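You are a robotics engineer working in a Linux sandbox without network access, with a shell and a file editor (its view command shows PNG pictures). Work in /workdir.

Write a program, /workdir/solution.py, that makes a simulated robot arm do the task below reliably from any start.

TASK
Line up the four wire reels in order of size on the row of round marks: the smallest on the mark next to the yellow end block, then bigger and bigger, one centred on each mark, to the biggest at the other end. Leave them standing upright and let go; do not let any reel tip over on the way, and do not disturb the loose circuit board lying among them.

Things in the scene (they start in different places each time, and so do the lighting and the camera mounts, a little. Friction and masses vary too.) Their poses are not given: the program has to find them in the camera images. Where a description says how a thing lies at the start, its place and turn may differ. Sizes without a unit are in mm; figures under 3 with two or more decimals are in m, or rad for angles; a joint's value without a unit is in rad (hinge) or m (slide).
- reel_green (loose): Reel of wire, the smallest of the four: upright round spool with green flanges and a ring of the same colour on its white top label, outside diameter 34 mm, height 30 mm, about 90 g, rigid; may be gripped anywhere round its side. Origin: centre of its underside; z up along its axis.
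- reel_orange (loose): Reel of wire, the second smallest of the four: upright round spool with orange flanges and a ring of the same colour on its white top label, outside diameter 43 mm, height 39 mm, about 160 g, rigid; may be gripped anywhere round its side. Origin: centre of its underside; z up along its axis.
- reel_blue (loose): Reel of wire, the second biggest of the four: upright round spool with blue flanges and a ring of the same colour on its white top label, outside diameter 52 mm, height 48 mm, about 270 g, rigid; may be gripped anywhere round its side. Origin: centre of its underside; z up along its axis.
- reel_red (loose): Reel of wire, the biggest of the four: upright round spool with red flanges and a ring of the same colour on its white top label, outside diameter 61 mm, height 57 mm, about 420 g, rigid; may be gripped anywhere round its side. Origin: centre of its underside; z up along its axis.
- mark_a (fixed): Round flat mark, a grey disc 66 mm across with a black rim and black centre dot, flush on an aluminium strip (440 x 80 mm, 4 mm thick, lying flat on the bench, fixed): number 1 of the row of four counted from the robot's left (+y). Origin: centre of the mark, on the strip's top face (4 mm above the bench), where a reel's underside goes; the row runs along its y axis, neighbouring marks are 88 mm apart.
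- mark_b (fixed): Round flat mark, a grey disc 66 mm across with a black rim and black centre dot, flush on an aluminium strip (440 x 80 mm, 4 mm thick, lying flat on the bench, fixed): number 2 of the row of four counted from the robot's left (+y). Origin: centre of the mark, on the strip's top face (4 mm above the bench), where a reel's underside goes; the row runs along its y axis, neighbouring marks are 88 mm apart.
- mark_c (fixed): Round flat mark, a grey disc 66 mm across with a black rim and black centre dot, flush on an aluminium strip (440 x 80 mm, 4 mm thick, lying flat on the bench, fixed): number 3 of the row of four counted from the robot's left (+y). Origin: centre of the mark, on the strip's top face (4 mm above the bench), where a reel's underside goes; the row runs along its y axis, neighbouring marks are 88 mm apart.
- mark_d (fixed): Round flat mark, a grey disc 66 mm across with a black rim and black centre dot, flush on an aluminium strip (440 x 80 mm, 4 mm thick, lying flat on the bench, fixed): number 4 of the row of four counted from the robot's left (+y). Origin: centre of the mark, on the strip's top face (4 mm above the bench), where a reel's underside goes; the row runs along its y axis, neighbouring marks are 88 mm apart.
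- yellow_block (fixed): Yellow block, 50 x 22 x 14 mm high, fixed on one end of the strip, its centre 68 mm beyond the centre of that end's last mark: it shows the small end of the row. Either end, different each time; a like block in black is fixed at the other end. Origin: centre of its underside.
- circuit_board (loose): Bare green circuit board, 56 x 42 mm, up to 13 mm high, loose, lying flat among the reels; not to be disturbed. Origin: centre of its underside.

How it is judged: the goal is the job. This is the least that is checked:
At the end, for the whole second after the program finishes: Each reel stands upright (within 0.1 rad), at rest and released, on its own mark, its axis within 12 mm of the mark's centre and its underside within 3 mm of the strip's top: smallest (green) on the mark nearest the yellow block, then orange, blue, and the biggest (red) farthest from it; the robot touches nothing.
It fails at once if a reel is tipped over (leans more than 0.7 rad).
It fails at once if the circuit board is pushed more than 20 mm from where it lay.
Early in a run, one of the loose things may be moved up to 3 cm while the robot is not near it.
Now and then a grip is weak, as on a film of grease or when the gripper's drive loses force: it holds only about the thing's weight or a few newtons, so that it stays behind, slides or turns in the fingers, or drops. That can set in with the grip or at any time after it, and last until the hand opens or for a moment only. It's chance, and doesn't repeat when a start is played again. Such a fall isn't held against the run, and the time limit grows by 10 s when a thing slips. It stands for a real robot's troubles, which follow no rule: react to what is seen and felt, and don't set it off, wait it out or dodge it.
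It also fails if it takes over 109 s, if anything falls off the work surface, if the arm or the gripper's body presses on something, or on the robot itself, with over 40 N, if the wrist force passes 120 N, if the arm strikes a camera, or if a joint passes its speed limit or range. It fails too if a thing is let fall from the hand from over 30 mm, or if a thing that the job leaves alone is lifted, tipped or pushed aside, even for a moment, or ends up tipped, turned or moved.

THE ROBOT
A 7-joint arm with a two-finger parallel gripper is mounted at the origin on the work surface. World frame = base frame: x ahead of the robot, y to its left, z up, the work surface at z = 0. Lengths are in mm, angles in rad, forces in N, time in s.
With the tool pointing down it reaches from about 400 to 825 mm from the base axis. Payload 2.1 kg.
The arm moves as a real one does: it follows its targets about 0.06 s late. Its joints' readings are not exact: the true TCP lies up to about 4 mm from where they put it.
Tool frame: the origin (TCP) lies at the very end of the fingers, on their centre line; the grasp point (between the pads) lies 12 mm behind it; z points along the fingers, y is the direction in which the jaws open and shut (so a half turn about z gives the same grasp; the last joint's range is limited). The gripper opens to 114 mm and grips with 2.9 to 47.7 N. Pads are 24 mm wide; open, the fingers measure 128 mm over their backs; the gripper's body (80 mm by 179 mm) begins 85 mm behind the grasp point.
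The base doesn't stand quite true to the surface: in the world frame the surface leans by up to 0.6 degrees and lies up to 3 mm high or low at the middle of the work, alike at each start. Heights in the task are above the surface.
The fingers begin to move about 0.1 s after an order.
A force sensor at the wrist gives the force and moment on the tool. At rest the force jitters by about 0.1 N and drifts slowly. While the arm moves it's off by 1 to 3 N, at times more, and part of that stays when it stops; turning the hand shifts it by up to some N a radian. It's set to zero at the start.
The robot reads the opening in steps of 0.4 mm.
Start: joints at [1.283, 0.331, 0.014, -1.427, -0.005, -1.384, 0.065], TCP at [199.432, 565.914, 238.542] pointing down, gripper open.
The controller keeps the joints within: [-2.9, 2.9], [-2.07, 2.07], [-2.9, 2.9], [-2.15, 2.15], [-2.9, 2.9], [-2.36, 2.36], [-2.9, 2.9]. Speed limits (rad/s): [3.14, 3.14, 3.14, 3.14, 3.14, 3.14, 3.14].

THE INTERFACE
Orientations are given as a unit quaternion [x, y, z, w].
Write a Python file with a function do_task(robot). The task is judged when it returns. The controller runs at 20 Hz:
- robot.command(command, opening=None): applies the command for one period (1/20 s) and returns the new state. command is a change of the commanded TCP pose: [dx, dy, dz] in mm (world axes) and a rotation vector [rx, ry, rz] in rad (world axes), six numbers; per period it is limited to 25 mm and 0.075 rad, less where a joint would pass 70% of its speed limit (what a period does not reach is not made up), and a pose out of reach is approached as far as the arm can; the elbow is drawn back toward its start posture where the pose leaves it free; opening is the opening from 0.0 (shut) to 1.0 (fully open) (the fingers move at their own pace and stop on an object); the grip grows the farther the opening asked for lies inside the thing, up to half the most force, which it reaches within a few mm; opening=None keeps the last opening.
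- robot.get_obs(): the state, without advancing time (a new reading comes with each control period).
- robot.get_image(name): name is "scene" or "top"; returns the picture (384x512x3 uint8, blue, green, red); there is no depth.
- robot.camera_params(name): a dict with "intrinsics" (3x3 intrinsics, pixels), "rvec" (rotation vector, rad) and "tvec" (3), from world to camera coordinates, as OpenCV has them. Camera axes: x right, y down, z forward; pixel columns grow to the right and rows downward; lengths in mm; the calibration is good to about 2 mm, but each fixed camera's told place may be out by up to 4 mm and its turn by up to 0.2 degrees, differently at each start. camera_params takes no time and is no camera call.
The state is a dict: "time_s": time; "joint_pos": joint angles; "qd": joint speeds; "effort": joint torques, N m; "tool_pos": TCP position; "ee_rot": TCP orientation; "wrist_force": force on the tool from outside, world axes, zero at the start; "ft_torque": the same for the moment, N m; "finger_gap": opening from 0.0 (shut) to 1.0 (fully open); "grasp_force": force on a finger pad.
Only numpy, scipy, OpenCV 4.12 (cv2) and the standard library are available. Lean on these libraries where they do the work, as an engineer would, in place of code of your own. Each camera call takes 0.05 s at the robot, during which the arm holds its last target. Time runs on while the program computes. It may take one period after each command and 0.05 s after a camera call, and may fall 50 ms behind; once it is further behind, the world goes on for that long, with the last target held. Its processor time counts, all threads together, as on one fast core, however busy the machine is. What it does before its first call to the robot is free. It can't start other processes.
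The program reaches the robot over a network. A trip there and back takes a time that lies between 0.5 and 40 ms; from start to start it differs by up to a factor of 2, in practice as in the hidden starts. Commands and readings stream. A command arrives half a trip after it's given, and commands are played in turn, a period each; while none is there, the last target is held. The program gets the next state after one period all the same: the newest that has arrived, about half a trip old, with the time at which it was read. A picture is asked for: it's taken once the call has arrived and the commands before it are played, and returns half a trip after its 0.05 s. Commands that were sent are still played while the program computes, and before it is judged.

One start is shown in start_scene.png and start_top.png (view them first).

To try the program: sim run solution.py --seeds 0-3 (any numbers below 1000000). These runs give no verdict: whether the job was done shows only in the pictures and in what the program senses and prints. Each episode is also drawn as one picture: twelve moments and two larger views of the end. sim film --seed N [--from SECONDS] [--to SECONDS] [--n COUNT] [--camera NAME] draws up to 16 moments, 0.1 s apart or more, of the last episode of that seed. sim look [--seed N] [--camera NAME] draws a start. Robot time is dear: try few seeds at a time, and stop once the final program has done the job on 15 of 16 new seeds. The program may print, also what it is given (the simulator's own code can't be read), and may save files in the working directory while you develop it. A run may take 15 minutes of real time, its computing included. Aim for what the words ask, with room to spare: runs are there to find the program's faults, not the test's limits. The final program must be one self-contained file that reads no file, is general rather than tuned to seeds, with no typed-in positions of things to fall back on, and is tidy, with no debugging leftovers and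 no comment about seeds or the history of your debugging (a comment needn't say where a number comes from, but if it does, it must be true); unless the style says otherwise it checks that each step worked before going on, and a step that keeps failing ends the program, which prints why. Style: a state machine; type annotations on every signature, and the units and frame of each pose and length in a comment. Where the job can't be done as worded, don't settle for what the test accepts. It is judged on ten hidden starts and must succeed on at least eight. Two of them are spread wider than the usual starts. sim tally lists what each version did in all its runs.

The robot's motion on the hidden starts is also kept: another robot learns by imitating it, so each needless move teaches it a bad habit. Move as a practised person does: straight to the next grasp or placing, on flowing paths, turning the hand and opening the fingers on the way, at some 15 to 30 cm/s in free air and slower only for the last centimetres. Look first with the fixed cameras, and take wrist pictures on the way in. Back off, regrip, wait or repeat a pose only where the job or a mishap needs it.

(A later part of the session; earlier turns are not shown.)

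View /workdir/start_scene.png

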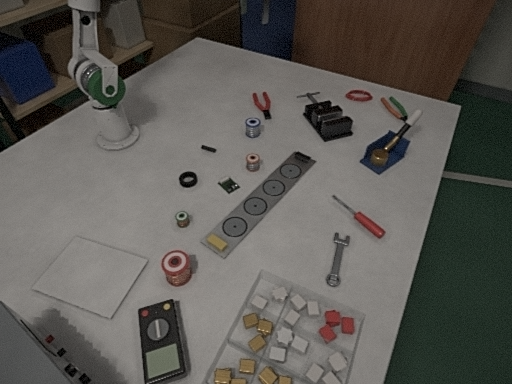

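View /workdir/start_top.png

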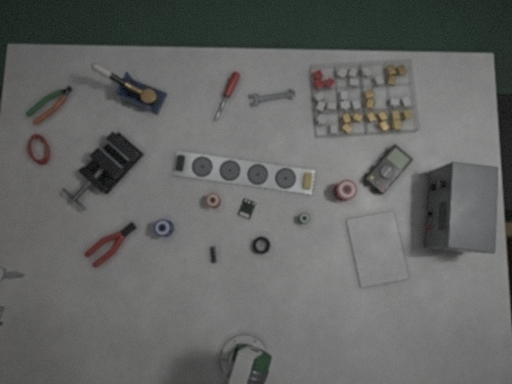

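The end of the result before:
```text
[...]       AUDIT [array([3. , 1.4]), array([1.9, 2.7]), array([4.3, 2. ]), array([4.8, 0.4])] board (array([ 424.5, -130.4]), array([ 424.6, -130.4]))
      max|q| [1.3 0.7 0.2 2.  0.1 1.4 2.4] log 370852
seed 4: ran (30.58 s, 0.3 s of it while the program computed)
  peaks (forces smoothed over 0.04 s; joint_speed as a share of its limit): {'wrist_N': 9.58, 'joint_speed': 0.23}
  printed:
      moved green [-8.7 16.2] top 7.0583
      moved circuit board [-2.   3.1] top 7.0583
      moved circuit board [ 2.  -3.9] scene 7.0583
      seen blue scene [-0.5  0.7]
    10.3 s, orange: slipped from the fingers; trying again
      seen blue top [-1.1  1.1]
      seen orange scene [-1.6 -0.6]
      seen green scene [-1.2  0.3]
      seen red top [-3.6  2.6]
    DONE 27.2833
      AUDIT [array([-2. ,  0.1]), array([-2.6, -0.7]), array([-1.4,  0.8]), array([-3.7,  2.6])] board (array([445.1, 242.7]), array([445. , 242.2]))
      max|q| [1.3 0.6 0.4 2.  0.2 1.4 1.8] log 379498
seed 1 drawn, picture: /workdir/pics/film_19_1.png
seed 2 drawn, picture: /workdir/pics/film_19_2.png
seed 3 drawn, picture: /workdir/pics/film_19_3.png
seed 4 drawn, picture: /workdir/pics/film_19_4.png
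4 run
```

```bash
cd /workdir/dev; ls log_*; python3 pl.py -1 9.3 13.5 | cut -c1-120; python3 - <<'E'
import pickle,glob,numpy as np,cv2,sys
sys.path.insert(0,'..')
from solution import *
L=[pickle.load(open(f,'rb')) for f in sorted(glob.glob('log_*'))]
X=np.array([[np.hypot(*l[4]['tool_pos'][:2]),l[4]['tool_pos'][2],l[4]['joint_pos'][3]] for d in L for l in d['log']])
X=X[(X[:,0]<470)&(X[:,1]<150)];print(X[X[:,2].argmin()],np.linalg.lstsq(np.c_[X[:,0]-400,X[:,1],np.ones(len(X))],X[:,2],rcond=None)[0])
E
python3 pics.py all -3
```

View /workdir/dev/m.png

```text
log_1799215195157669098.pkl
log_1799215369670326246.pkl
log_1799215370852201710.pkl
log_1799215374460393149.pkl
log_1799215379498501017.pkl
9.34 gras o [551.   15.4  15. ] -0.34 [-0.2  0.2  1. ] F [ 0.  -0.1  0.1] op 31 gap 73.0 gf 0.0
9.39 gras o [551.   15.4  15. ] -0.34 [-0.   0.3  1. ] F [0.1 0.  0.3] op 31 gap 73.0 gf 0.0
9.44 gras o [551.   15.4  15. ] -0.34 [0.1 0.2 1. ] F [0.  0.1 0.1] op 31 gap 72.7 gf 0.0
9.49 gras o [551.   15.4  15. ] -0.34 [0.1 0.2 1. ] F [0.1 0.1 0.3] op 31 gap 69.3 gf 0.0
9.54 gras o [551.   15.4  15. ] -0.34 [0.1 0.2 0.9] F [-0.   0.   0.4] op 31 gap 63.7 gf 0.0
9.59 gras o [551.   15.4  15. ] -0.34 [-0.   0.1  0.7] F [-0.1 -0.1  0.2] op 31 gap 57.3 gf 0.0
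9.64 gras o [551.   15.4  15. ] -0.34 [-0.1  0.1  0.6] F [ 0.2 -0.1  0.3] op 31 gap 50.6 gf 0.0
9.69 gras o [551.   15.4  15. ] -0.34 [0.6 0.  0.6] F [ 0.2 -0.6  0.2] op 31 gap 43.8 gf 0.0
9.74 gras o [551.   15.4  15. ] -0.34 [0.8 0.1 0.6] F [ 0.  -0.3  0.5] op 31 gap 42.7 gf 23.8
9.79 carr o [551.8  15.5  15.8] -0.34 [ 0.  -0.  -0.2] F [-0.  -0.1  1.1] op 31 gap 42.7 gf 23.9
9.84 carr o [551.8  15.5  17. ] -0.34 [-0.  -0.  -1.4] F [-0.  -0.   1.5] op 31 gap 42.7 gf 23.8
9.89 carr o [551.8  15.5  19.8] -0.34 [-0.   0.  -4.2] F [-0.  -0.2  0.2] op 31 gap 42.7 gf 17.8
9.94 carr o [551.8  15.5  24.5] -0.34 [ 0.   0.  -8.4] F [ 0.6 -0.1 -1.1] op 31 gap 43.1 gf 5.7
9.99 carr o [551.8  15.5  30.7] -0.34 [ -1.3  -0.1 -12.5] F [ 0.7 -0.3 -0.5] op 31 gap 43.1 gf 4.8
10.04 carr o [553.3  16.1  37.3] -0.34 [ -5.2  -0.9 -15.2] F [-1.3 -0.5 -2. ] op 31 gap 43.1 gf 4.8
10.09 carr o [557.4  17.8  43.1] -0.34 [-10.   -2.7 -14.7] F [-0.9 -0.3 -1.4] op 31 gap 43.1 gf 4.7
10.14 carr o [564.   20.5  47.6] -0.34 [-15.6  -5.  -11.9] F [-1.6  0.   0.1] op 31 gap 40.8 gf 0.0
10.19 carr o [572.9  24.2  50.8] -0.34 [-19.   -7.5  -8.4] F [-0.7  0.3  0.6] op 31 gap 34.5 gf 0.0
10.24 carr o [577.4  26.1  50.8] -0.34 [-16.6  -6.8  -2.3] F [-1.   0.9  0.3] op 31 gap 32.2 gf 0.0
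10.29 carr o [579.6  27.   50.8] -0.34 [-8.3 -4.4  1.8] F [-0.2 -0.1  0.7] op 31 gap 31.5 gf 0.0
10.34 reco o [579.6  27.   50.8] -0.34 [-1.4 -1.5  3.1] F [1.2 0.2 0. ] op 61 gap 31.1 gf 0.0
10.39 reco o [579.6  27.   50.8] -0.34 [-0.3  0.2  2.6] F [ 0.7  0.4 -0.6] op 61 gap 31.1 gf 0.0
10.44 reco o [579.6  27.   50.8] -0.34 [-0.8  1.1  2. ] F [-0.1  0.2 -0.1] op 61 gap 31.1 gf 0.0
10.49 reco o [579.6  27.   50.8] -0.34 [-1.4  1.4  1.7] F [-0.2 -0.1  0. ] op 61 gap 34.8 gf 0.0
10.54 reco o [579.6  27.   50.8] -0.34 [-1.8  1.4  1.4] F [-0.2  0.1  0. ] op 61 gap 40.4 gf 0.0
10.59 reco o [579.6  27.   50.8] -0.34 [-1.9  1.1  1.2] F [-0.1  0.  -0.1] op 61 gap 46.8 gf 0.0
10.64 reco o [579.6  27.   50.8] -0.34 [-1.9  0.6  1. ] F [-0. -0. -0.] op 61 gap 53.6 gf 0.0
10.69 reco o [579.6  27.   50.8] -0.34 [-1.9  0.   0.8] F [-0.1 -0.1 -0. ] op 61 gap 58.4 gf 0.0
10.74 reco o [579.6  27.   51.1] -0.34 [-1.7 -0.8  0.5] F [-0.2 -0.3 -0.2] op 61 gap 59.9 gf 0.0
10.79 reco o [579.6  27.   52.2] -0.34 [-1.5 -1.4 -0.6] F [-0.  -0.3 -0.2] op 61 gap 60.7 gf 0.0
10.84 reco o [579.6  27.   55.1] -0.34 [-1.4 -1.1 -3.3] F [-0.1 -0.1 -0.1] op 61 gap 61.0 gf 0.0
10.89 reco o [579.6  27.   59.7] -0.34 [-1.3 -0.8 -7.6] F [-0.2  0.2 -0. ] op 61 gap 61.0 gf 0.0
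10.94 reco o [579.6  27.   66.2] -0.34 [ -1.4  -0.6 -12.6] F [ 0.4  0.3 -0.8] op 61 gap 61.0 gf 0.0
10.99 reco o [579.6  27.   73.7] -0.34 [ -1.7  -0.5 -15.9] F [ 0.3  0.9 -1.1] op 61 gap 61.0 gf 0.0
11.04 reco o [579.6  27.   80.6] -0.34 [ -1.6  -0.4 -16.2] F [-0.2  0.8 -0.2] op 61 gap 61.0 gf 0.0
11.09 reco o [579.6  27.   85.7] -0.34 [ -1.2  -0.3 -13.4] F [0.1 0.2 0.5] op 61 gap 61.0 gf 0.0
11.14 reco o [579.6  27.   89. ] -0.34 [-0.5 -0.3 -9. ] F [0.6 0.2 0.9] op 61 gap 61.0 gf 0.0
11.19 reco o [579.6  27.   90.5] -0.34 [ 0.1 -0.2 -4.6] F [-0.  -0.5  0.3] op 61 gap 61.0 gf 0.0
11.24 reco o [579.6  27.   90.9] -0.34 [ 0.2 -0.1 -1.3] F [-0.4 -0.   0.6] op 61 gap 61.0 gf 0.0
11.29 reco o [579.6  27.   91. ] -0.34 [-0.  -0.   0.4] F [-0.   0.1  0.2] op 61 gap 61.0 gf 0.0
11.44 appr o [579.4  27.   90.9] -0.34 [-0.7  0.1  0.8] F [-0.1  0.2  0. ] op 61 gap 61.0 gf 0.0
11.49 appr o [578.4  26.7  90.3] -0.34 [0.3 0.4 1.4] F [ 0.1  0.1 -0. ] op 73 gap 61.0 gf 0.0
11.54 appr o [576.1  25.9  88.9] -0.34 [2.7 1.1 2.9] F [-0.1  0.4 -0.4] op 73 gap 61.0 gf 0.0
11.59 appr o [572.2  24.8  86.5] -0.34 [7.2 2.2 5.3] F [0.  0.2 0.2] op 73 gap 61.0 gf 0.0
11.64 appr o [566.8  23.1  83.3] -0.34 [11.4  3.5  7.5] F [ 1.5 -0.1 -0.2] op 73 gap 64.8 gf 0.0
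11.69 appr o [560.1  21.1  79. ] -0.34 [13.7  4.9  9.1] F [0.7 0.6 0.1] op 73 gap 69.7 gf 0.0
11.74 appr o [553.9  19.2  72.8] -0.34 [14.2  5.6 11.8] F [0.4 1.  0.1] op 73 gap 71.9 gf 0.0
11.79 appr o [549.5  17.8  64.9] -0.34 [11.9  5.2 15.3] F [ 0.8 -0.1  0.9] op 73 gap 72.7 gf 0.0
11.84 appr o [547.3  17.2  57. ] -0.34 [ 7.1  3.8 17.4] F [-0.3 -0.7  0.7] op 73 gap 73.0 gf 0.0
11.89 appr o [546.6  17.   50.3] -0.34 [ 1.9  2.3 16.7] F [-1.9 -0.2  0.2] op 73 gap 73.0 gf 0.0
11.94 appr o [546.5  16.9  45.3] -0.34 [-0.1  1.1 15.2] F [-0.5 -0.7  1.3] op 73 gap 73.0 gf 0.0
11.99 appr o [546.5  16.9  41.3] -0.34 [-0.8  1.  13. ] F [ 0.3 -0.2  0.3] op 73 gap 73.0 gf 0.0
12.04 appr o [546.5  16.9  37.5] -0.34 [-0.7  0.7 11.4] F [ 0.1 -0.6 -0.2] op 73 gap 73.0 gf 0.0
12.09 appr o [546.5  16.9  33.8] -0.34 [-0.4  0.4 10.7] F [ 0.4 -0.1  0.4] op 73 gap 73.0 gf 0.0
12.14 appr o [546.5  16.9  30. ] -0.34 [-0.3  0.2 10.3] F [ 0.2 -0.2  0.1] op 73 gap 73.0 gf 0.0
12.19 appr o [546.5  16.9  26.3] -0.34 [-0.3 -0.1  9.9] F [0.1 0.3 0.4] op 73 gap 73.0 gf 0.0
12.24 appr o [546.5  16.9  22.5] -0.34 [-0.4 -0.4  9.5] F [ 0.3  0.8 -0.2] op 73 gap 73.0 gf 0.0
12.29 appr o [546.5  16.9  19. ] -0.34 [-0.5 -0.7  9. ] F [-0.3  0.3 -0.4] op 73 gap 73.0 gf 0.0
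12.34 appr o [546.5  16.9  16.4] -0.34 [-0.6 -0.7  7.5] F [0.3 0.1 0.7] op 73 gap 73.0 gf 0.0
12.39 appr o [546.5  16.9  15.2] -0.34 [-0.8 -0.6  5. ] F [ 0.  -0.3  0.2] op 73 gap 73.0 gf 0.0
12.44 appr o [546.5  16.9  15. ] -0.34 [-1.  -0.5  2.4] F [-0.2  0.  -0.5] op 73 gap 73.0 gf 0.0
12.49 appr o [546.5  16.9  15. ] -0.34 [-1.1 -0.4  1. ] F [-0.1 -0.3 -0.4] op 73 gap 73.0 gf 0.0
12.54 gras o [546.5  16.9  15. ] -0.34 [-1.  -0.3  0.6] F [ 0.2 -0.1 -0.1] op 31 gap 73.0 gf 0.0
12.59 gras o [546.5  16.9  15. ] -0.34 [-0.8 -0.2  0.6] F [0.1 0.2 0.2] op 31 gap 73.0 gf 0.0
12.64 gras o [546.5  16.9  15. ] -0.34 [-0.8 -0.1  0.6] F [-0.1  0.1  0.1] op 31 gap 72.7 gf 0.0
12.69 gras o [546.5  16.9  15. ] -0.34 [-0.8 -0.1  0.6] F [0.1 0.1 0.2] op 31 gap 69.3 gf 0.0
12.74 gras o [546.5  16.9  15. ] -0.34 [-0.8  0.   0.5] F [-0.1  0.1  0.1] op 31 gap 63.7 gf 0.0
12.79 gras o [546.5  16.9  15. ] -0.34 [-0.7  0.1  0.5] F [ 0.2 -0.   0.2] op 31 gap 57.3 gf 0.0
12.84 gras o [546.5  16.9  15. ] -0.34 [-0.7  0.1  0.5] F [ 0.1 -0.   0.1] op 31 gap 50.6 gf 0.0
12.89 gras o [546.5  16.9  15. ] -0.34 [0.4 0.1 0.5] F [0.3 0.1 0.2] op 31 gap 43.8 gf 0.0
12.94 gras o [546.5  16.9  15. ] -0.34 [0.8 0.1 0.5] F [-0.  -0.2  0.2] op 31 gap 42.7 gf 23.8
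12.99 carr o [547.3  17.1  15.8] -0.34 [ 0.  -0.  -0.2] F [ 0.2 -0.   0.5] op 31 gap 42.7 gf 23.8
13.04 carr o [547.3  17.1  17. ] -0.34 [ 0.  -0.  -1.4] F [ 0.2 -0.1  0.6] op 31 gap 42.7 gf 23.9
13.09 carr o [547.3  17.1  19.8] -0.34 [-0.  -0.  -4.2] F [ 0.5 -0.   0.3] op 31 gap 42.7 gf 23.8
13.14 carr o [547.3  17.1  24.4] -0.34 [-1.1 -0.  -8.8] F [ 1.1  0.  -2.4] op 31 gap 42.7 gf 23.8
13.19 carr o [547.3  17.1  30.6] -0.34 [ -4.2  -0.1 -13.8] F [-0.1  0.4 -3.2] op 31 gap 42.7 gf 23.8
13.24 carr o [548.9  17.6  37.2] -0.34 [ -8.5  -1.  -16.7] F [-0.2  0.7 -3.4] op 31 gap 42.7 gf 23.8
13.29 carr o [553.   19.2  43. ] -0.34 [-13.4  -2.7 -16.5] F [-1.4  1.  -3. ] op 31 gap 42.7 gf 23.8
13.34 carr o [559.7  21.8  47.5] -0.34 [-16.8  -5.  -13.6] F [-2.8  0.8 -0.7] op 31 gap 42.7 gf 23.8
13.39 carr o [568.8  25.2  50.7] -0.34 [-20.4  -7.7  -9.9] F [-1.5  0.6 -1.4] op 31 gap 42.7 gf 23.8
13.44 carr o [579.8  29.4  52.6] -0.34 [-24.5  -9.7  -5.7] F [-1.   0.1  0.2] op 31 gap 42.7 gf 23.8
13.49 carr o [592.1  34.   53.4] -0.34 [-26.7 -11.2  -2.1] F [-0.9 -0.4 -1. ] op 31 gap 42.7 gf 23.8
[427.34591916  16.06361773  -2.12704187] [ 2.66716519e-03  1.12759873e-03 -2.20589177e+00]
```

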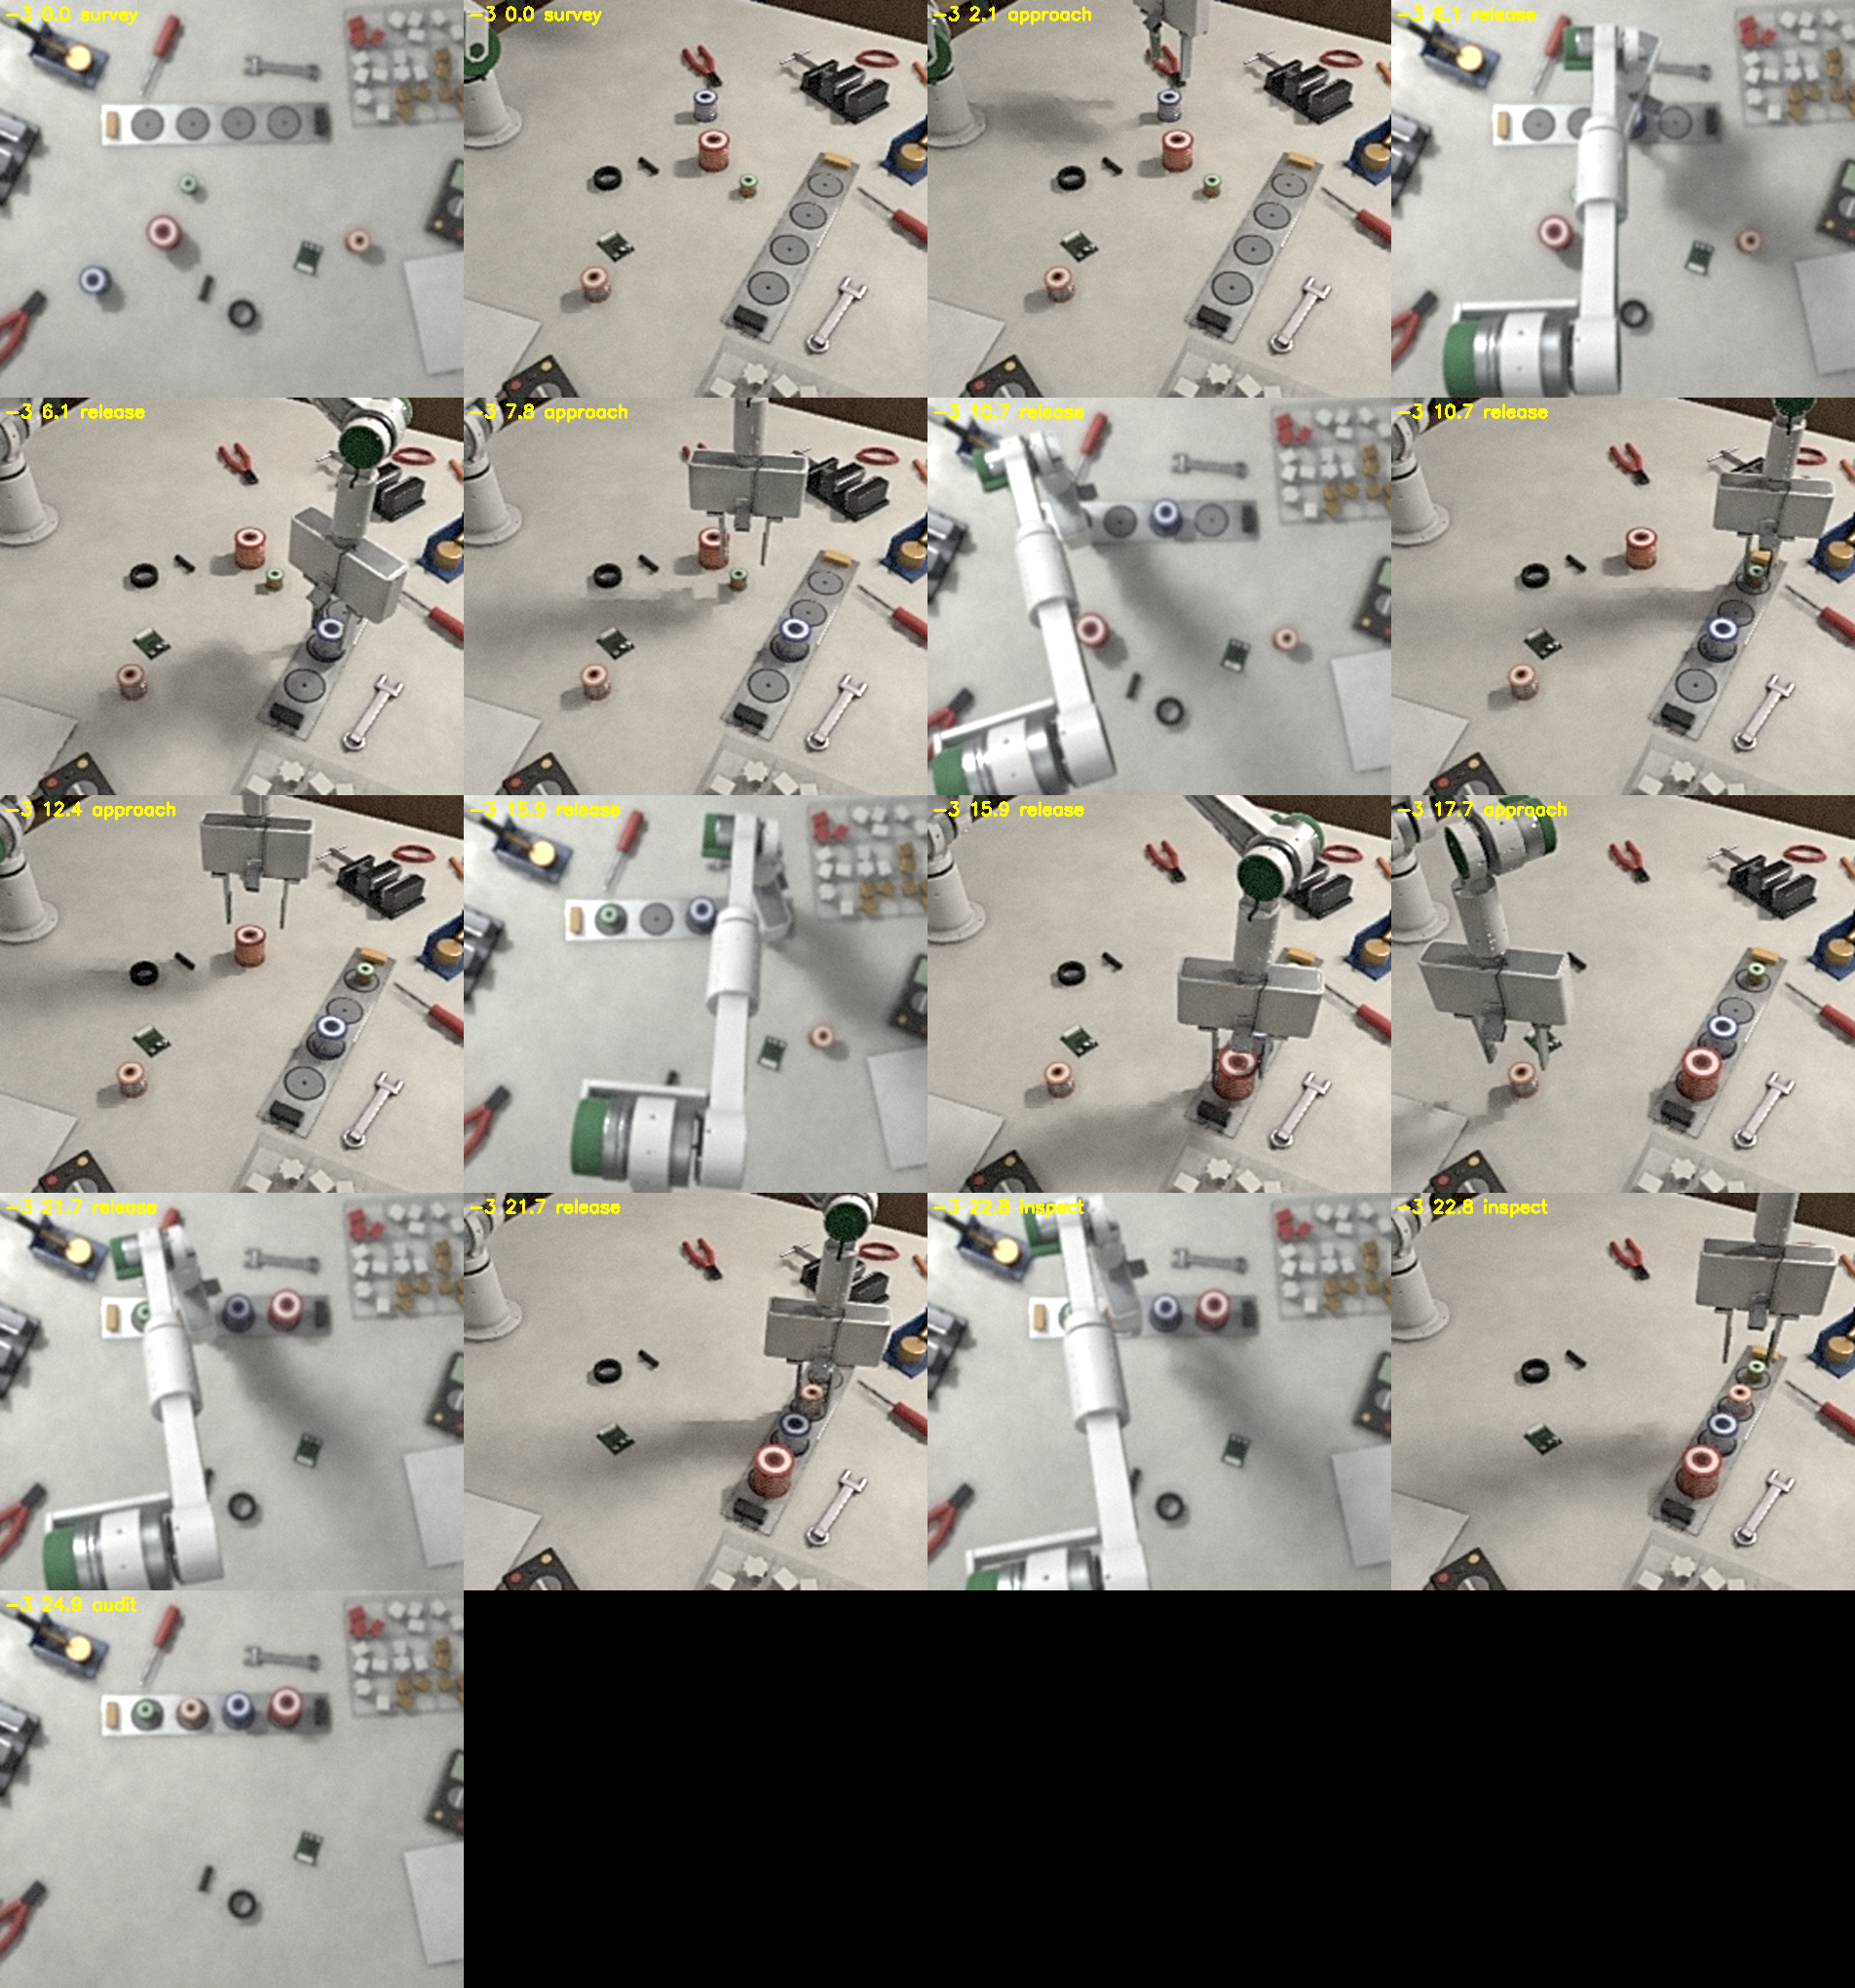

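```bash
cd /workdir; cat > dev/ed.py <<'E'
s=open('/workdir/solution.py').read()
def R(a,b):
    global s
    assert s.count(a)>=1,a
    s=s.replace(a,b)
def B(a,z,b):
    global s
    i=s.index(a); j=s.index(z,i); s=s[:i]+b+s[j:]
def W(): open('/workdir/solution.py','w').write(s)
E
PYTHONPATH=dev python3 - <<'E'
from ed import *
R("The tool always points down; ","The tool points down; ")
R('''    looks: dict[str, Array] = field(default_factory=dict)  # camera -> plan view of it
''','''    look: Optional[Array] = None  # plan view from the scene camera, kept until it is handled
''')
R('''    checked: bool = False  # seen standing on its mark
''','''    checked: bool = False  # seen standing on its mark
    # Until it is seen there: the arm's own xy (mm, no bias added) and yaw (rad) on placing it.
    left_at: Optional[tuple[Array, float]] = None
''')
B("def remember_look","class Clutter",'''def look_of(view: View, thing: Thing, xy: Array) -> Array:
    """Plan view of a thing of this size standing at xy (mm, world)."""
    return view.plan(xy, thing.radius + 6.0, thing.top).image


def follow_look(view: View, thing: Thing) -> Optional[Array]:
    """Where the thing's kept look now is (mm, world xy), or None if it is not plainly in view."""
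    if thing.look is None:
        return None
    plan = view.plan(thing.xy, thing.radius + 6.0 + TRACK_RANGE, thing.top)
    for value, xy in plan.match(thing.look).peaks(1):
        # Brightness alone also matches the arm's edges, so the colours must match as well.
        now, then = ((patch - patch.mean(axis=2, keepdims=True)).reshape(-1, 3)
                     for patch in (look_of(view, thing, xy), thing.look))
        now, then = now - now.mean(axis=0), then - then.mean(axis=0)
        if value >= SURE_MATCH and np.corrcoef(now.ravel(), then.ravel())[0, 1] >= COLOUR_MATCH:
            return xy
    return None


''')
R("TRACK_RANGE = 40.0","COLOUR_MATCH = 0.3  # least correlation of the colours alone\nTRACK_RANGE = 40.0")
R('''        for view in views:
            self.shifts[view.camera] = view.shift
            for thing in [self.reel, *self.others()]:
                remember_look(view, thing)
''','''        self.shifts = {view.camera: view.shift for view in views}
        for thing in [self.reel, *self.others()]:
            thing.look = look_of(scene, thing, thing.xy)
''')
R("reel.looks.clear()","reel.look = None")
R("bool(reel.looks)","reel.look is not None")
B("        for thing in [self.reel, *self.others()]:\n            xy = follow","        for reel in self.reels:\n            if reel.placed and self.sight",'''        for thing in [self.reel, *self.others()]:
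            xy = None
            if view.camera == "scene":
                xy = follow_look(view, thing)
            elif isinstance(thing, Reel) and thing.look is not None:
                xy = self.find(view, thing, TRACK_RANGE)
            if xy is not None and length(xy - thing.xy) > 3.0:
                thing.xy = xy
''')
B("    def sight(","    def judge",'''    def find(self, view: View, reel: Reel, half: float) -> Optional[Array]:
        """World xy (mm) at which the reel is plainly seen, within `half` (mm) of its last place."""
        for value, xy in reel_candidates(view, reel, reel.xy, half):
            if value >= SURE_MATCH and all(length(xy - other.xy) > other.radius
                                           for other in self.reels if other is not reel):
                return xy
        return None

    def sight(self, view: View, reel: Reel, half: float) -> bool:
        """Update a handled reel's place if it is seen within `half` (mm) of the last one."""
        reel.base = self.floor(reel.xy)
        xy = self.find(view, reel, half)
        if xy is not None:
            reel.xy, reel.base = xy, self.floor(xy)
        return xy is not None

''')
R('''        reel.checked = bool(error <= PLACE_TOLERANCE)
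''','''        if reel.left_at is not None and error < 2 * PLACE_TOLERANCE:
            # The jaws centred the reel along their axis, so there it shows where the hand was.
            (xy, yaw), reel.left_at = reel.left_at, None
            self.arm.bias += BIAS_GAIN * ((reel.xy - xy - self.arm.bias) @ unit(yaw)) * unit(yaw)
        reel.checked = bool(error <= PLACE_TOLERANCE)
''')
R("MAX_TRIES = 5","BIAS_GAIN = 0.7  # share of a placing error that is corrected for the next reel\nMAX_TRIES = 5")
R('''        self.state = robot.get_obs()
''','''        self.state = robot.get_obs()
        self.bias = np.zeros(2)  # mm, world xy: where the cameras put the TCP, less its reading
''')
R('''np.asarray(self.state["tool_pos"], float)''','''self.state["tool_pos"] + np.r_[self.bias, 0.0]''')
R('''        self.change = np.zeros(4)''','''        self.attitude = attitude(self.pose)
        self.change = np.zeros(4)''')
R('''        self.state = self.robot.command([*self.change[:3], 0.0, 0.0, self.change[3]],
''','''        before, self.attitude = self.attitude, attitude(pose)
        turn = (self.attitude * before.inv()).as_rotvec()
        self.state = self.robot.command([*self.change[:3], *turn],
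''')
R('''class Arm:''','''def attitude(pose: Array) -> Rotation:
    """World rotation of the hand from straight down and zero yaw, at TCP x, y, z (mm) and yaw (rad).

    Close to the base the wrist leans outward a little, to keep the elbow off its stop.
    """
    least_reach = MIN_REACH - REACH_SLOPE * pose[2]
    lean = max(least_reach - length(pose[:2]), 0.0) / HAND_LENGTH
    tangent = np.r_[unit(heading(pose) + np.pi / 2), 0.0]
    return Rotation.from_rotvec(lean * tangent) * Rotation.from_rotvec([0.0, 0.0, pose[3]])


class Arm:''')
R("MIN_REACH = 405.0  # mm from the base axis\n","MIN_REACH = 430.0  # mm from the base axis, at the bench with the hand upright\nREACH_SLOPE = 0.4  # mm nearer per mm of height\nHAND_LENGTH = 440.0  # mm, roughly, from the wrist to the TCP\n")
R('''    too_close = min(MIN_REACH, length(start), length(goal)) - length(xy).min(axis=1)
''','''    least_reach = min(MIN_REACH - REACH_SLOPE * least_z, length(start), length(goal))
    too_close = least_reach - length(xy).min(axis=1)
''')
R("+ 20.0 * np.maximum(too_close","+ 5.0 * np.maximum(too_close")
B("            landing = length","        # A weak grip lets",'''            landing = length(pose[:2] - goal[:2]) < 15.0 and arm.change[2] < 0.0
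            if landing and arm.push_rise > (TOUCH_FORCE if pose[2] < rest_z + 4.0 else BUMP_FORCE):
                arm.yield_upward(0.0)
                break
''')
R('''all the same.
        return State.RELEASE''','''all the same.
        reel.left_at = (arm.pose[:2] - arm.bias, float(arm.pose[3]))
        return State.RELEASE''')
W()
t=open('dev/tail.py').read()
t=t.replace("if t.looks}","if t.look is not None}").replace("(follow_look(v,job.clutter.board),job.clutter.board.xy)","(follow_look(job.look('scene'),job.clutter.board),job.clutter.board.xy),'bias',job.arm.bias")
open('dev/tail.py','w').write(t)
E
cat > dev/rep.py <<'E'
# replay logged scene pictures: print match scores
import pickle,glob,sys
sys.path.insert(0,'..')
from solution import *
np.set_printoptions(precision=0,suppress=True)
for f in sorted(glob.glob('log_*'))[int(sys.argv[1]):]:
    d=pickle.load(open(f,'rb'));print(f)
    V=[(t,st,View(n,im,p,d['shifts'][n])) for t,st,n,im,p in d['pics']]
    R=[Reel(n,r,h,tint=np.array(t_)) for n,r,h,t_ in REEL_TYPES]
    for r,xy,k in zip(R,find_reels(V[0][2],R),d['marks']): r.xy=xy;r.mark=k
    T=R+[b for b in [Clutter(V[0][2],R).board] if b]
    for r in T: r.look=look_of(V[1][2],r,r.xy)
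    gone={r.name:min([l[4]['time_s'] for l in d['log'] if l[0]=='grasp' and l[1]==r.name]+[99]) for r in T}
    for t,st,v in V[2:]:
        o=''
        for r in T:
            if v.camera=='top':
                if r in R:
                    c=reel_candidates(v,r,r.xy,40); o+=' | %s%s %s'%(r.name[0],'*' if t>gone[r.name] else ' ','%.2f %s'%(c[0][0],c[0][1]-r.xy) if c else '-')
                continue
            val,xy=(v.plan(r.xy,r.radius+46,r.top).match(r.look).peaks(1)+[(0,r.xy)])[0]
            a,b=((p-p.mean(2,keepdims=True)).reshape(-1,3) for p in (look_of(v,r,xy),r.look));a=a-a.mean(0);b=b-b.mean(0)
            o+=' | %s%s %.2f %.2f %s'%(r.name[0],'*' if t>gone[r.name] else ' ',val,np.corrcoef(a.ravel(),b.ravel())[0,1],xy-r.xy)
        print('%5.1f'%t,v.camera[0],o)
E
cd dev; python3 rep.py 1; python3 pl.py 2 6.9 9.2 | cut -c1-75
```

```text
log_1799215369670326246.pkl
  2.0 s  | g  0.99 0.99 [-0.  0.] | o  0.98 1.00 [ 0. -0.] | b  0.94 0.98 [-0. -0.] | r  0.98 1.00 [ 0. -0.] | c  0.99 0.97 [-0.  0.]
  5.8 t  | g  0.86 [ -9. -18.] | o  0.94 [0. 0.] | b* - | r  0.98 [-0. -0.]
  5.8 s  | g  0.98 0.98 [ -9. -18.] | o  0.98 1.00 [-0. -0.] | b* 0.55 0.62 [-15.   2.] | r  0.97 1.00 [ 0. -0.] | c  0.39 -0.19 [18.  6.]
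  6.9 s  | g  0.98 0.98 [ -9. -18.] | o  0.98 0.99 [0. 0.] | b* 0.53 0.41 [  8. -15.] | r  0.96 1.00 [ 0. -0.] | c  0.63 0.78 [1. 0.]
 10.3 t  | g  0.85 [ -9. -19.] | o* - | b* - | r  0.98 [ 0. -0.]
 10.3 s  | g  0.98 0.98 [ -9. -18.] | o* 0.64 0.04 [-30.  29.] | b* 0.49 -0.06 [ 21. -29.] | r  0.96 1.00 [ 0. -0.] | c  0.80 0.77 [-1.  0.]
 12.1 s  | g  0.98 0.98 [ -9. -18.] | o* 0.46 0.15 [32. -2.] | b* 0.53 0.35 [  9. -17.] | r  0.90 0.99 [-0. -0.] | c  1.00 0.97 [-0. -0.]
 15.2 t  | g  0.89 [ -9. -19.] | o* - | b* - | r* -
 15.2 s  | g  0.98 0.98 [ -9. -18.] | o* 0.70 0.05 [-11.  22.] | b* 0.55 0.37 [-34.  12.] | r* 0.37 0.14 [14. 31.] | c  0.52 -0.06 [-12.   4.]
 16.8 s  | g  0.97 0.98 [ -9. -18.] | o* 0.74 0.13 [-5. 22.] | b* 0.53 0.43 [  9. -17.] | r* 0.64 0.40 [0. 4.] | c  1.00 0.97 [-0.  0.]
 21.7 t  | g* - | o* - | b* - | r* -
 21.7 s  | g* 0.45 0.09 [-15.  -5.] | o* 0.65 0.19 [-22.  18.] | b* 0.53 0.35 [  8. -15.] | r* 0.34 0.05 [16. 33.] | c  0.99 0.97 [-0.  0.]
 22.8 t  | g* - | o* - | b* - | r* -
 22.8 s  | g* 0.59 0.03 [-29.  -6.] | o* 0.65 0.13 [-10.  22.] | b* 0.54 0.34 [  9. -15.] | r* 0.31 0.05 [16. 32.] | c  0.99 0.96 [-0.  0.]
 24.6 t  | g* - | o* - | b* - | r* -
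log_1799215370852201710.pkl
  2.1 s  | g  1.00 1.00 [ 0. -0.] | o  1.00 1.00 [-0.  0.] | b  0.99 0.99 [0. 0.] | r  1.00 1.00 [-0. -0.] | c  1.00 0.98 [0. 0.]
  6.1 t  | g  - | o  0.94 [-0. -0.] | b* - | r  0.98 [ 0. -0.]
  6.1 s  | g  0.97 0.98 [-20.   1.] | o  0.94 0.99 [0. 0.] | b* 0.37 0.09 [  9. -30.] | r  0.97 1.00 [ 0. -0.] | c  0.99 0.97 [ 0. -0.]
  7.8 s  | g  0.95 0.98 [-20.   1.] | o  1.00 1.00 [-0. -0.] | b* 0.31 0.16 [ 36. -22.] | r  0.78 0.82 [-0. -1.] | c  0.91 0.96 [-0.  0.]
 10.7 t  | g* - | o  0.94 [-0.  0.] | b* - | r  0.98 [ 0. -0.]
 10.7 s  | g* 0.67 0.36 [-10. -17.] | o  0.99 1.00 [-0. -0.] | b* 0.37 0.07 [  5. -26.] | r  0.98 1.00 [-0. -0.] | c  0.96 0.96 [-0.  0.]
 12.4 s  | g* 0.34 0.05 [-12.  25.] | o  1.00 1.00 [-0. -0.] | b* 0.27 0.02 [-36. -11.] | r  0.92 0.99 [-0.  0.] | c  1.00 0.98 [0. 0.]
 15.9 t  | g* - | o  0.95 [-0.  0.] | b* - | r* -
 15.9 s  | g* 0.52 -0.30 [-25.  30.] | o  1.00 1.00 [-0.  0.] | b* 0.30 0.04 [  9. -25.] | r* 0.25 0.02 [-35. -38.] | c  1.00 0.98 [0. 0.]
 17.7 s  | g* 0.39 0.08 [ 14. -23.] | o  0.95 1.00 [-0. -0.] | b* 0.29 0.25 [-0. -0.] | r* 0.27 0.03 [-21. -28.] | c  0.53 0.65 [ 0. -0.]
 21.7 t  | g* - | o* - | b* - | r* -
 21.7 s  | g* 0.38 0.14 [ 14. -22.] | o* 0.00 -0.02 [0. 0.] | b* 0.39 0.12 [  8. -27.] | r* 0.33 0.02 [-35. -17.] | c  0.95 0.95 [ 0. -0.]
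 22.8 t  | g* - | o* - | b* - | r* -
 22.8 s  | g* 0.40 0.28 [ 17. -18.] | o* 0.00 -0.07 [0. 0.] | b* 0.31 0.12 [  9. -30.] | r* 0.33 0.07 [-30. -21.] | c  0.96 0.96 [ 0. -0.]
 24.9 t  | g* - | o* - | b* - | r* -
log_1799215374460393149.pkl
  1.8 s  | g  0.99 0.99 [0. 0.] | o  0.96 0.97 [-0. -0.] | b  0.96 0.99 [10. 27.] | r  0.98 0.99 [ 0. -0.] | c  0.99 0.96 [-0.  0.]
  6.3 t  | g  0.91 [ 0. -0.] | o  0.91 [0. 0.] | b  - | r* -
  6.3 s  | g  0.98 0.98 [0. 0.] | o  0.45 0.59 [-2. -1.] | b  0.96 0.99 [10. 27.] | r* 0.29 0.11 [-3.  1.] | c  0.99 0.97 [-0.  0.]
  7.6 s  | g  0.99 0.99 [0. 0.] | o  0.46 0.58 [-2. -1.] | b  0.47 -0.40 [ 14. -13.] | r* 0.33 0.27 [  3. -11.] | c  0.99 0.97 [-0.  0.]
 12.0 t  | g* - | o  0.92 [-0. -0.] | b  0.97 [ 9. 27.] | r* -
 12.0 s  | g* 0.00 0.05 [0. 0.] | o  0.46 0.59 [-2. -1.] | b  0.96 0.99 [10. 27.] | r* 0.28 0.01 [ 27. -22.] | c  0.98 0.95 [-0.  0.]
 13.8 s  | g* 0.49 -0.06 [ 32. -36.] | o  0.45 0.58 [-2. -1.] | b  0.90 0.98 [ 9. 27.] | r* 0.28 0.03 [ 14. -12.] | c  0.99 0.97 [-0.  0.]
 17.3 t  | g* - | o* - | b  0.97 [10. 27.] | r* -
 17.3 s  | g* 0.69 0.07 [-7. 12.] | o* 0.00 -0.31 [0. 0.] | b  0.97 0.99 [10. 27.] | r* 0.30 -0.09 [ 32. -25.] | c  0.99 0.97 [ 0. -0.]
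 18.9 s  | g* 0.36 0.05 [22. 27.] | o* 0.29 0.14 [32. 39.] | b  0.96 0.99 [ 9. 27.] | r* 0.31 0.14 [ 0. -3.] | c  0.98 0.96 [-0. -0.]
 22.2 t  | g* - | o* - | b* - | r* -
 22.2 s  | g* 0.00 0.00 [0. 0.] | o* 0.00 -0.12 [0. 0.] | b* 0.34 -0.02 [24. 32.] | r* 0.29 -0.07 [ 32. -25.] | c  0.99 0.96 [-0.  0.]
 23.3 t  | g* - | o* - | b* - | r* -
 23.3 s  | g* 0.71 0.12 [-6. 10.] | o* 0.64 0.07 [24. 25.] | b* 0.42 -0.17 [25. 30.] | r* 0.46 0.35 [22.  1.] | c  1.00 0.97 [ 0. -0.]
 25.3 t  | g* - | o* - | b* - | r* -
log_1799215379498501017.pkl
  3.3 s  | g  1.00 1.00 [ 0. -0.] | o  0.88 0.99 [-0. -0.] | b  1.00 1.00 [0. 0.] | r  1.00 1.00 [0. 0.] | c  0.82 0.83 [ 1. -0.]
  7.1 t  | g  0.90 [-9. 16.] | o  0.93 [-0. -0.] | b* - | r  0.98 [ 0. -0.]
  7.1 s  | g  0.94 0.99 [-9. 16.] | o  0.99 1.00 [0. 0.] | b* 0.20 -0.17 [-19.  31.] | r  1.00 1.00 [0. 0.] | c  0.95 0.91 [-0. -1.]
  8.4 s  | g  0.94 0.99 [-9. 16.] | o  0.99 1.00 [0. 0.] | b* 0.35 0.03 [-32. -28.] | r  1.00 1.00 [0. 0.] | c  0.36 0.09 [12. -5.]
 11.3 t  | g  0.90 [-9. 16.] | o* 0.86 [-4.  2.] | b* - | r  0.98 [0. 0.]
 14.5 t  | g  0.90 [-9. 16.] | o* - | b* - | r  0.98 [ 0. -0.]
 14.5 s  | g  0.94 0.99 [-9. 16.] | o* 0.35 0.10 [-19. -36.] | b* 0.37 0.11 [-13. -38.] | r  1.00 1.00 [0. 0.] | c  0.94 0.85 [-0. -1.]
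 16.0 s  | g  0.94 0.99 [-9. 16.] | o* 0.39 0.04 [-3. 29.] | b* 0.38 -0.19 [-24.  24.] | r  1.00 1.00 [0. 0.] | c  0.91 0.89 [1. 0.]
 18.9 t  | g* - | o* - | b* - | r  0.98 [0. 0.]
 18.9 s  | g* 0.44 0.13 [-6. 28.] | o* 0.00 0.20 [0. 0.] | b* 0.36 0.06 [ -8. -38.] | r  1.00 1.00 [0. 0.] | c  0.53 0.36 [-2.  1.]
 20.8 s  | g* 0.30 0.32 [-32. -35.] | o* 0.00 0.14 [0. 0.] | b* 0.36 -0.05 [-33. -27.] | r  1.00 1.00 [0. 0.] | c  0.99 0.94 [ 0. -0.]
 26.2 t  | g* - | o* - | b* - | r* -
 26.2 s  | g* 0.42 0.08 [-25.   2.] | o* 0.39 0.03 [ 35. -28.] | b* 0.30 0.08 [-10. -37.] | r* 0.46 0.13 [ 17. -33.] | c  0.94 0.89 [-0. -1.]
 27.3 t  | g* - | o* - | b* - | r* -
 27.3 s  | g* 0.36 0.05 [-35. -36.] | o* 0.31 0.12 [ 36. -27.] | b* 0.24 -0.01 [-22. -38.] | r* 0.48 0.00 [ 17. -33.] | c  0.95 0.90 [-0. -1.]
 29.2 t  | g* - | o* - | b* - | r* -
6.93 appr g [647.1  26.7  83.2] -0.25 [ 21.2 -13.6  -1.7] F [ 1.3 -0.8 -0.1
6.98 appr g [638.2  32.5  83.9] -0.20 [ 21.8 -13.7   0.4] F [ 0.7  0.3 -0.4
7.03 appr g [630.   37.8  84. ] -0.15 [ 20.9 -12.6   2. ] F [ 0.5 -0.9 -0.3
7.08 appr g [622.6  42.6  84. ] -0.10 [ 18.9 -11.1   2.8] F [ 1.  -0.  -0.1
7.13 appr g [615.5  47.2  84. ] -0.05 [16.2 -9.7  3.1] F [ 1.4  0.3 -2.2] o
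7.18 appr g [608.5  51.7  84. ] -0.00 [15.2 -8.3  2.9] F [-0.4 -0.2 -0.4] o
7.23 appr g [601.6  56.1  84. ] 0.05 [15.  -7.2  2.9] F [ 0.6  0.  -0.6] op
7.28 appr g [594.6  60.7  84. ] 0.10 [15.  -7.6  2.8] F [ 0.5 -0.5 -0.4] op
7.33 appr g [587.4  65.4  84. ] 0.15 [15.4 -8.3  2.8] F [-1.  -0.7  0.5] op
7.38 appr g [579.7  70.3  84. ] 0.20 [16.2 -9.6  2.8] F [-0.  -0.  -0.7] op
7.43 appr g [571.2  75.9  83.7] 0.25 [ 17.6 -11.6   3.1] F [ 0.5 -0.4 -0.8]
7.48 appr g [562.   81.8  82.7] 0.29 [ 19.2 -12.9   4. ] F [0.9 0.2 0.2] op
7.53 appr g [553.1  87.5  80.7] 0.33 [ 20.2 -12.8   5.7] F [ 1.9 -0.8 -0.4]
7.58 appr g [545.5  92.5  77.6] 0.35 [ 19.4 -11.7   8. ] F [ 0.1 -0.2 -0.4]
7.63 appr g [539.7  96.2  73.2] 0.36 [16.1 -9.4 10.6] F [0.1 0.7 0.1] op 64
7.68 appr g [536.   98.6  67.5] 0.36 [11.2 -6.1 13.2] F [-1.8 -0.9 -0.1] op
7.73 appr g [534.7  99.5  60.6] 0.36 [ 6.8 -1.3 15.8] F [-1.   0.9  0.5] op
7.78 appr g [534.7  99.5  53.4] 0.36 [ 3.4  1.1 17.6] F [-1.3 -0.7 -0. ] op
7.83 appr g [534.7  99.5  46.9] 0.36 [ 2.2  2.8 18.3] F [-0.4 -0.6  0.4] op
7.98 appr g [534.7  99.5  41.1] 0.36 [1.2 1.5 8.7] F [-0.6  0.  -0.4] op 64
8.03 appr g [534.7  99.5  36.3] 0.36 [ 2.2  0.2 12.5] F [-0.5 -0.6  1.3] op
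8.08 appr g [534.7  99.5  32.2] 0.36 [ 4.2 -0.4 11.9] F [ 0.7 -0.3  0.3] op
8.13 appr g [534.7  99.5  28.5] 0.36 [ 4.  -0.3 10.1] F [-0.5 -0.8 -0.2] op
8.18 appr g [534.7  99.5  24.7] 0.36 [ 2.2 -0.5  8.9] F [-0.4 -0.6 -0.4] op
8.23 appr g [534.7  99.5  21. ] 0.36 [ 0.3 -0.8  8.4] F [-1.7  0.   0.4] op
8.28 appr g [534.7  99.5  17.6] 0.36 [ 0.6 -0.6  7.7] F [-0.4  0.2  0.2] op
8.33 appr g [534.7  99.5  15.2] 0.36 [ 0.7 -0.3  6.2] F [ 0.  -0.2 -0.2] op
8.38 appr g [534.7  99.5  14.2] 0.36 [ 0.6 -0.2  3.7] F [-0.5 -0.4  0.3] op
8.43 appr g [534.7  99.5  14. ] 0.36 [ 0.3 -0.1  1.4] F [-0.2 -0.3 -0.2] op
8.48 gras g [534.7  99.5  14. ] 0.36 [0.3 0.  0.3] F [-0.3 -0.  -0.4] op 22
8.53 gras g [534.7  99.5  14. ] 0.36 [0.5 0.1 0. ] F [-0.2 -0.1 -0.3] op 22
8.58 gras g [534.7  99.5  14. ] 0.36 [ 0.5  0.2 -0. ] F [-0.3  0.  -0.3] op
8.63 gras g [534.7  99.5  14. ] 0.36 [ 0.4  0.2 -0. ] F [-0.3  0.1 -0.5] op
8.68 gras g [534.7  99.5  14. ] 0.36 [ 0.3  0.2 -0. ] F [-0.3  0.1 -0.2] op
8.73 gras g [534.7  99.5  14. ] 0.36 [ 0.2  0.2 -0.1] F [-0.3  0.1 -0.4] op
8.78 gras g [534.7  99.5  14. ] 0.36 [ 0.1  0.2 -0.2] F [-0.4  0.2 -0.2] op
8.83 gras g [534.7  99.5  14. ] 0.36 [-0.2  0.1 -0.3] F [-0.8 -0.  -0. ] op
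8.88 gras g [534.7  99.5  14. ] 0.36 [ 0.1  0.1 -0.3] F [-0.2 -0.1  0.2] op
8.93 carr g [534.8  99.6  14. ] 0.36 [-0.  -0.  -0.2] F [-0.1  0.1  0.8] op
8.98 carr g [534.8  99.6  15.2] 0.36 [-0.  -0.  -1.4] F [0.  0.  0.8] op 22
9.03 carr g [534.8  99.6  18. ] 0.36 [-0.   0.  -4.2] F [-0.1  0.1 -0.6] op
9.08 carr g [534.8  99.6  22.7] 0.36 [-0.3  0.  -8.7] F [ 0.   0.5 -1.5] op
9.13 carr g [534.8  99.6  28.8] 0.36 [ -1.1  -0.1 -13.3] F [-0.1 -0.  -2.6]
9.18 carr g [536.2 100.5  35.4] 0.36 [ -3.3  -1.1 -15.6] F [ 0.2 -0.1 -1.6]
```

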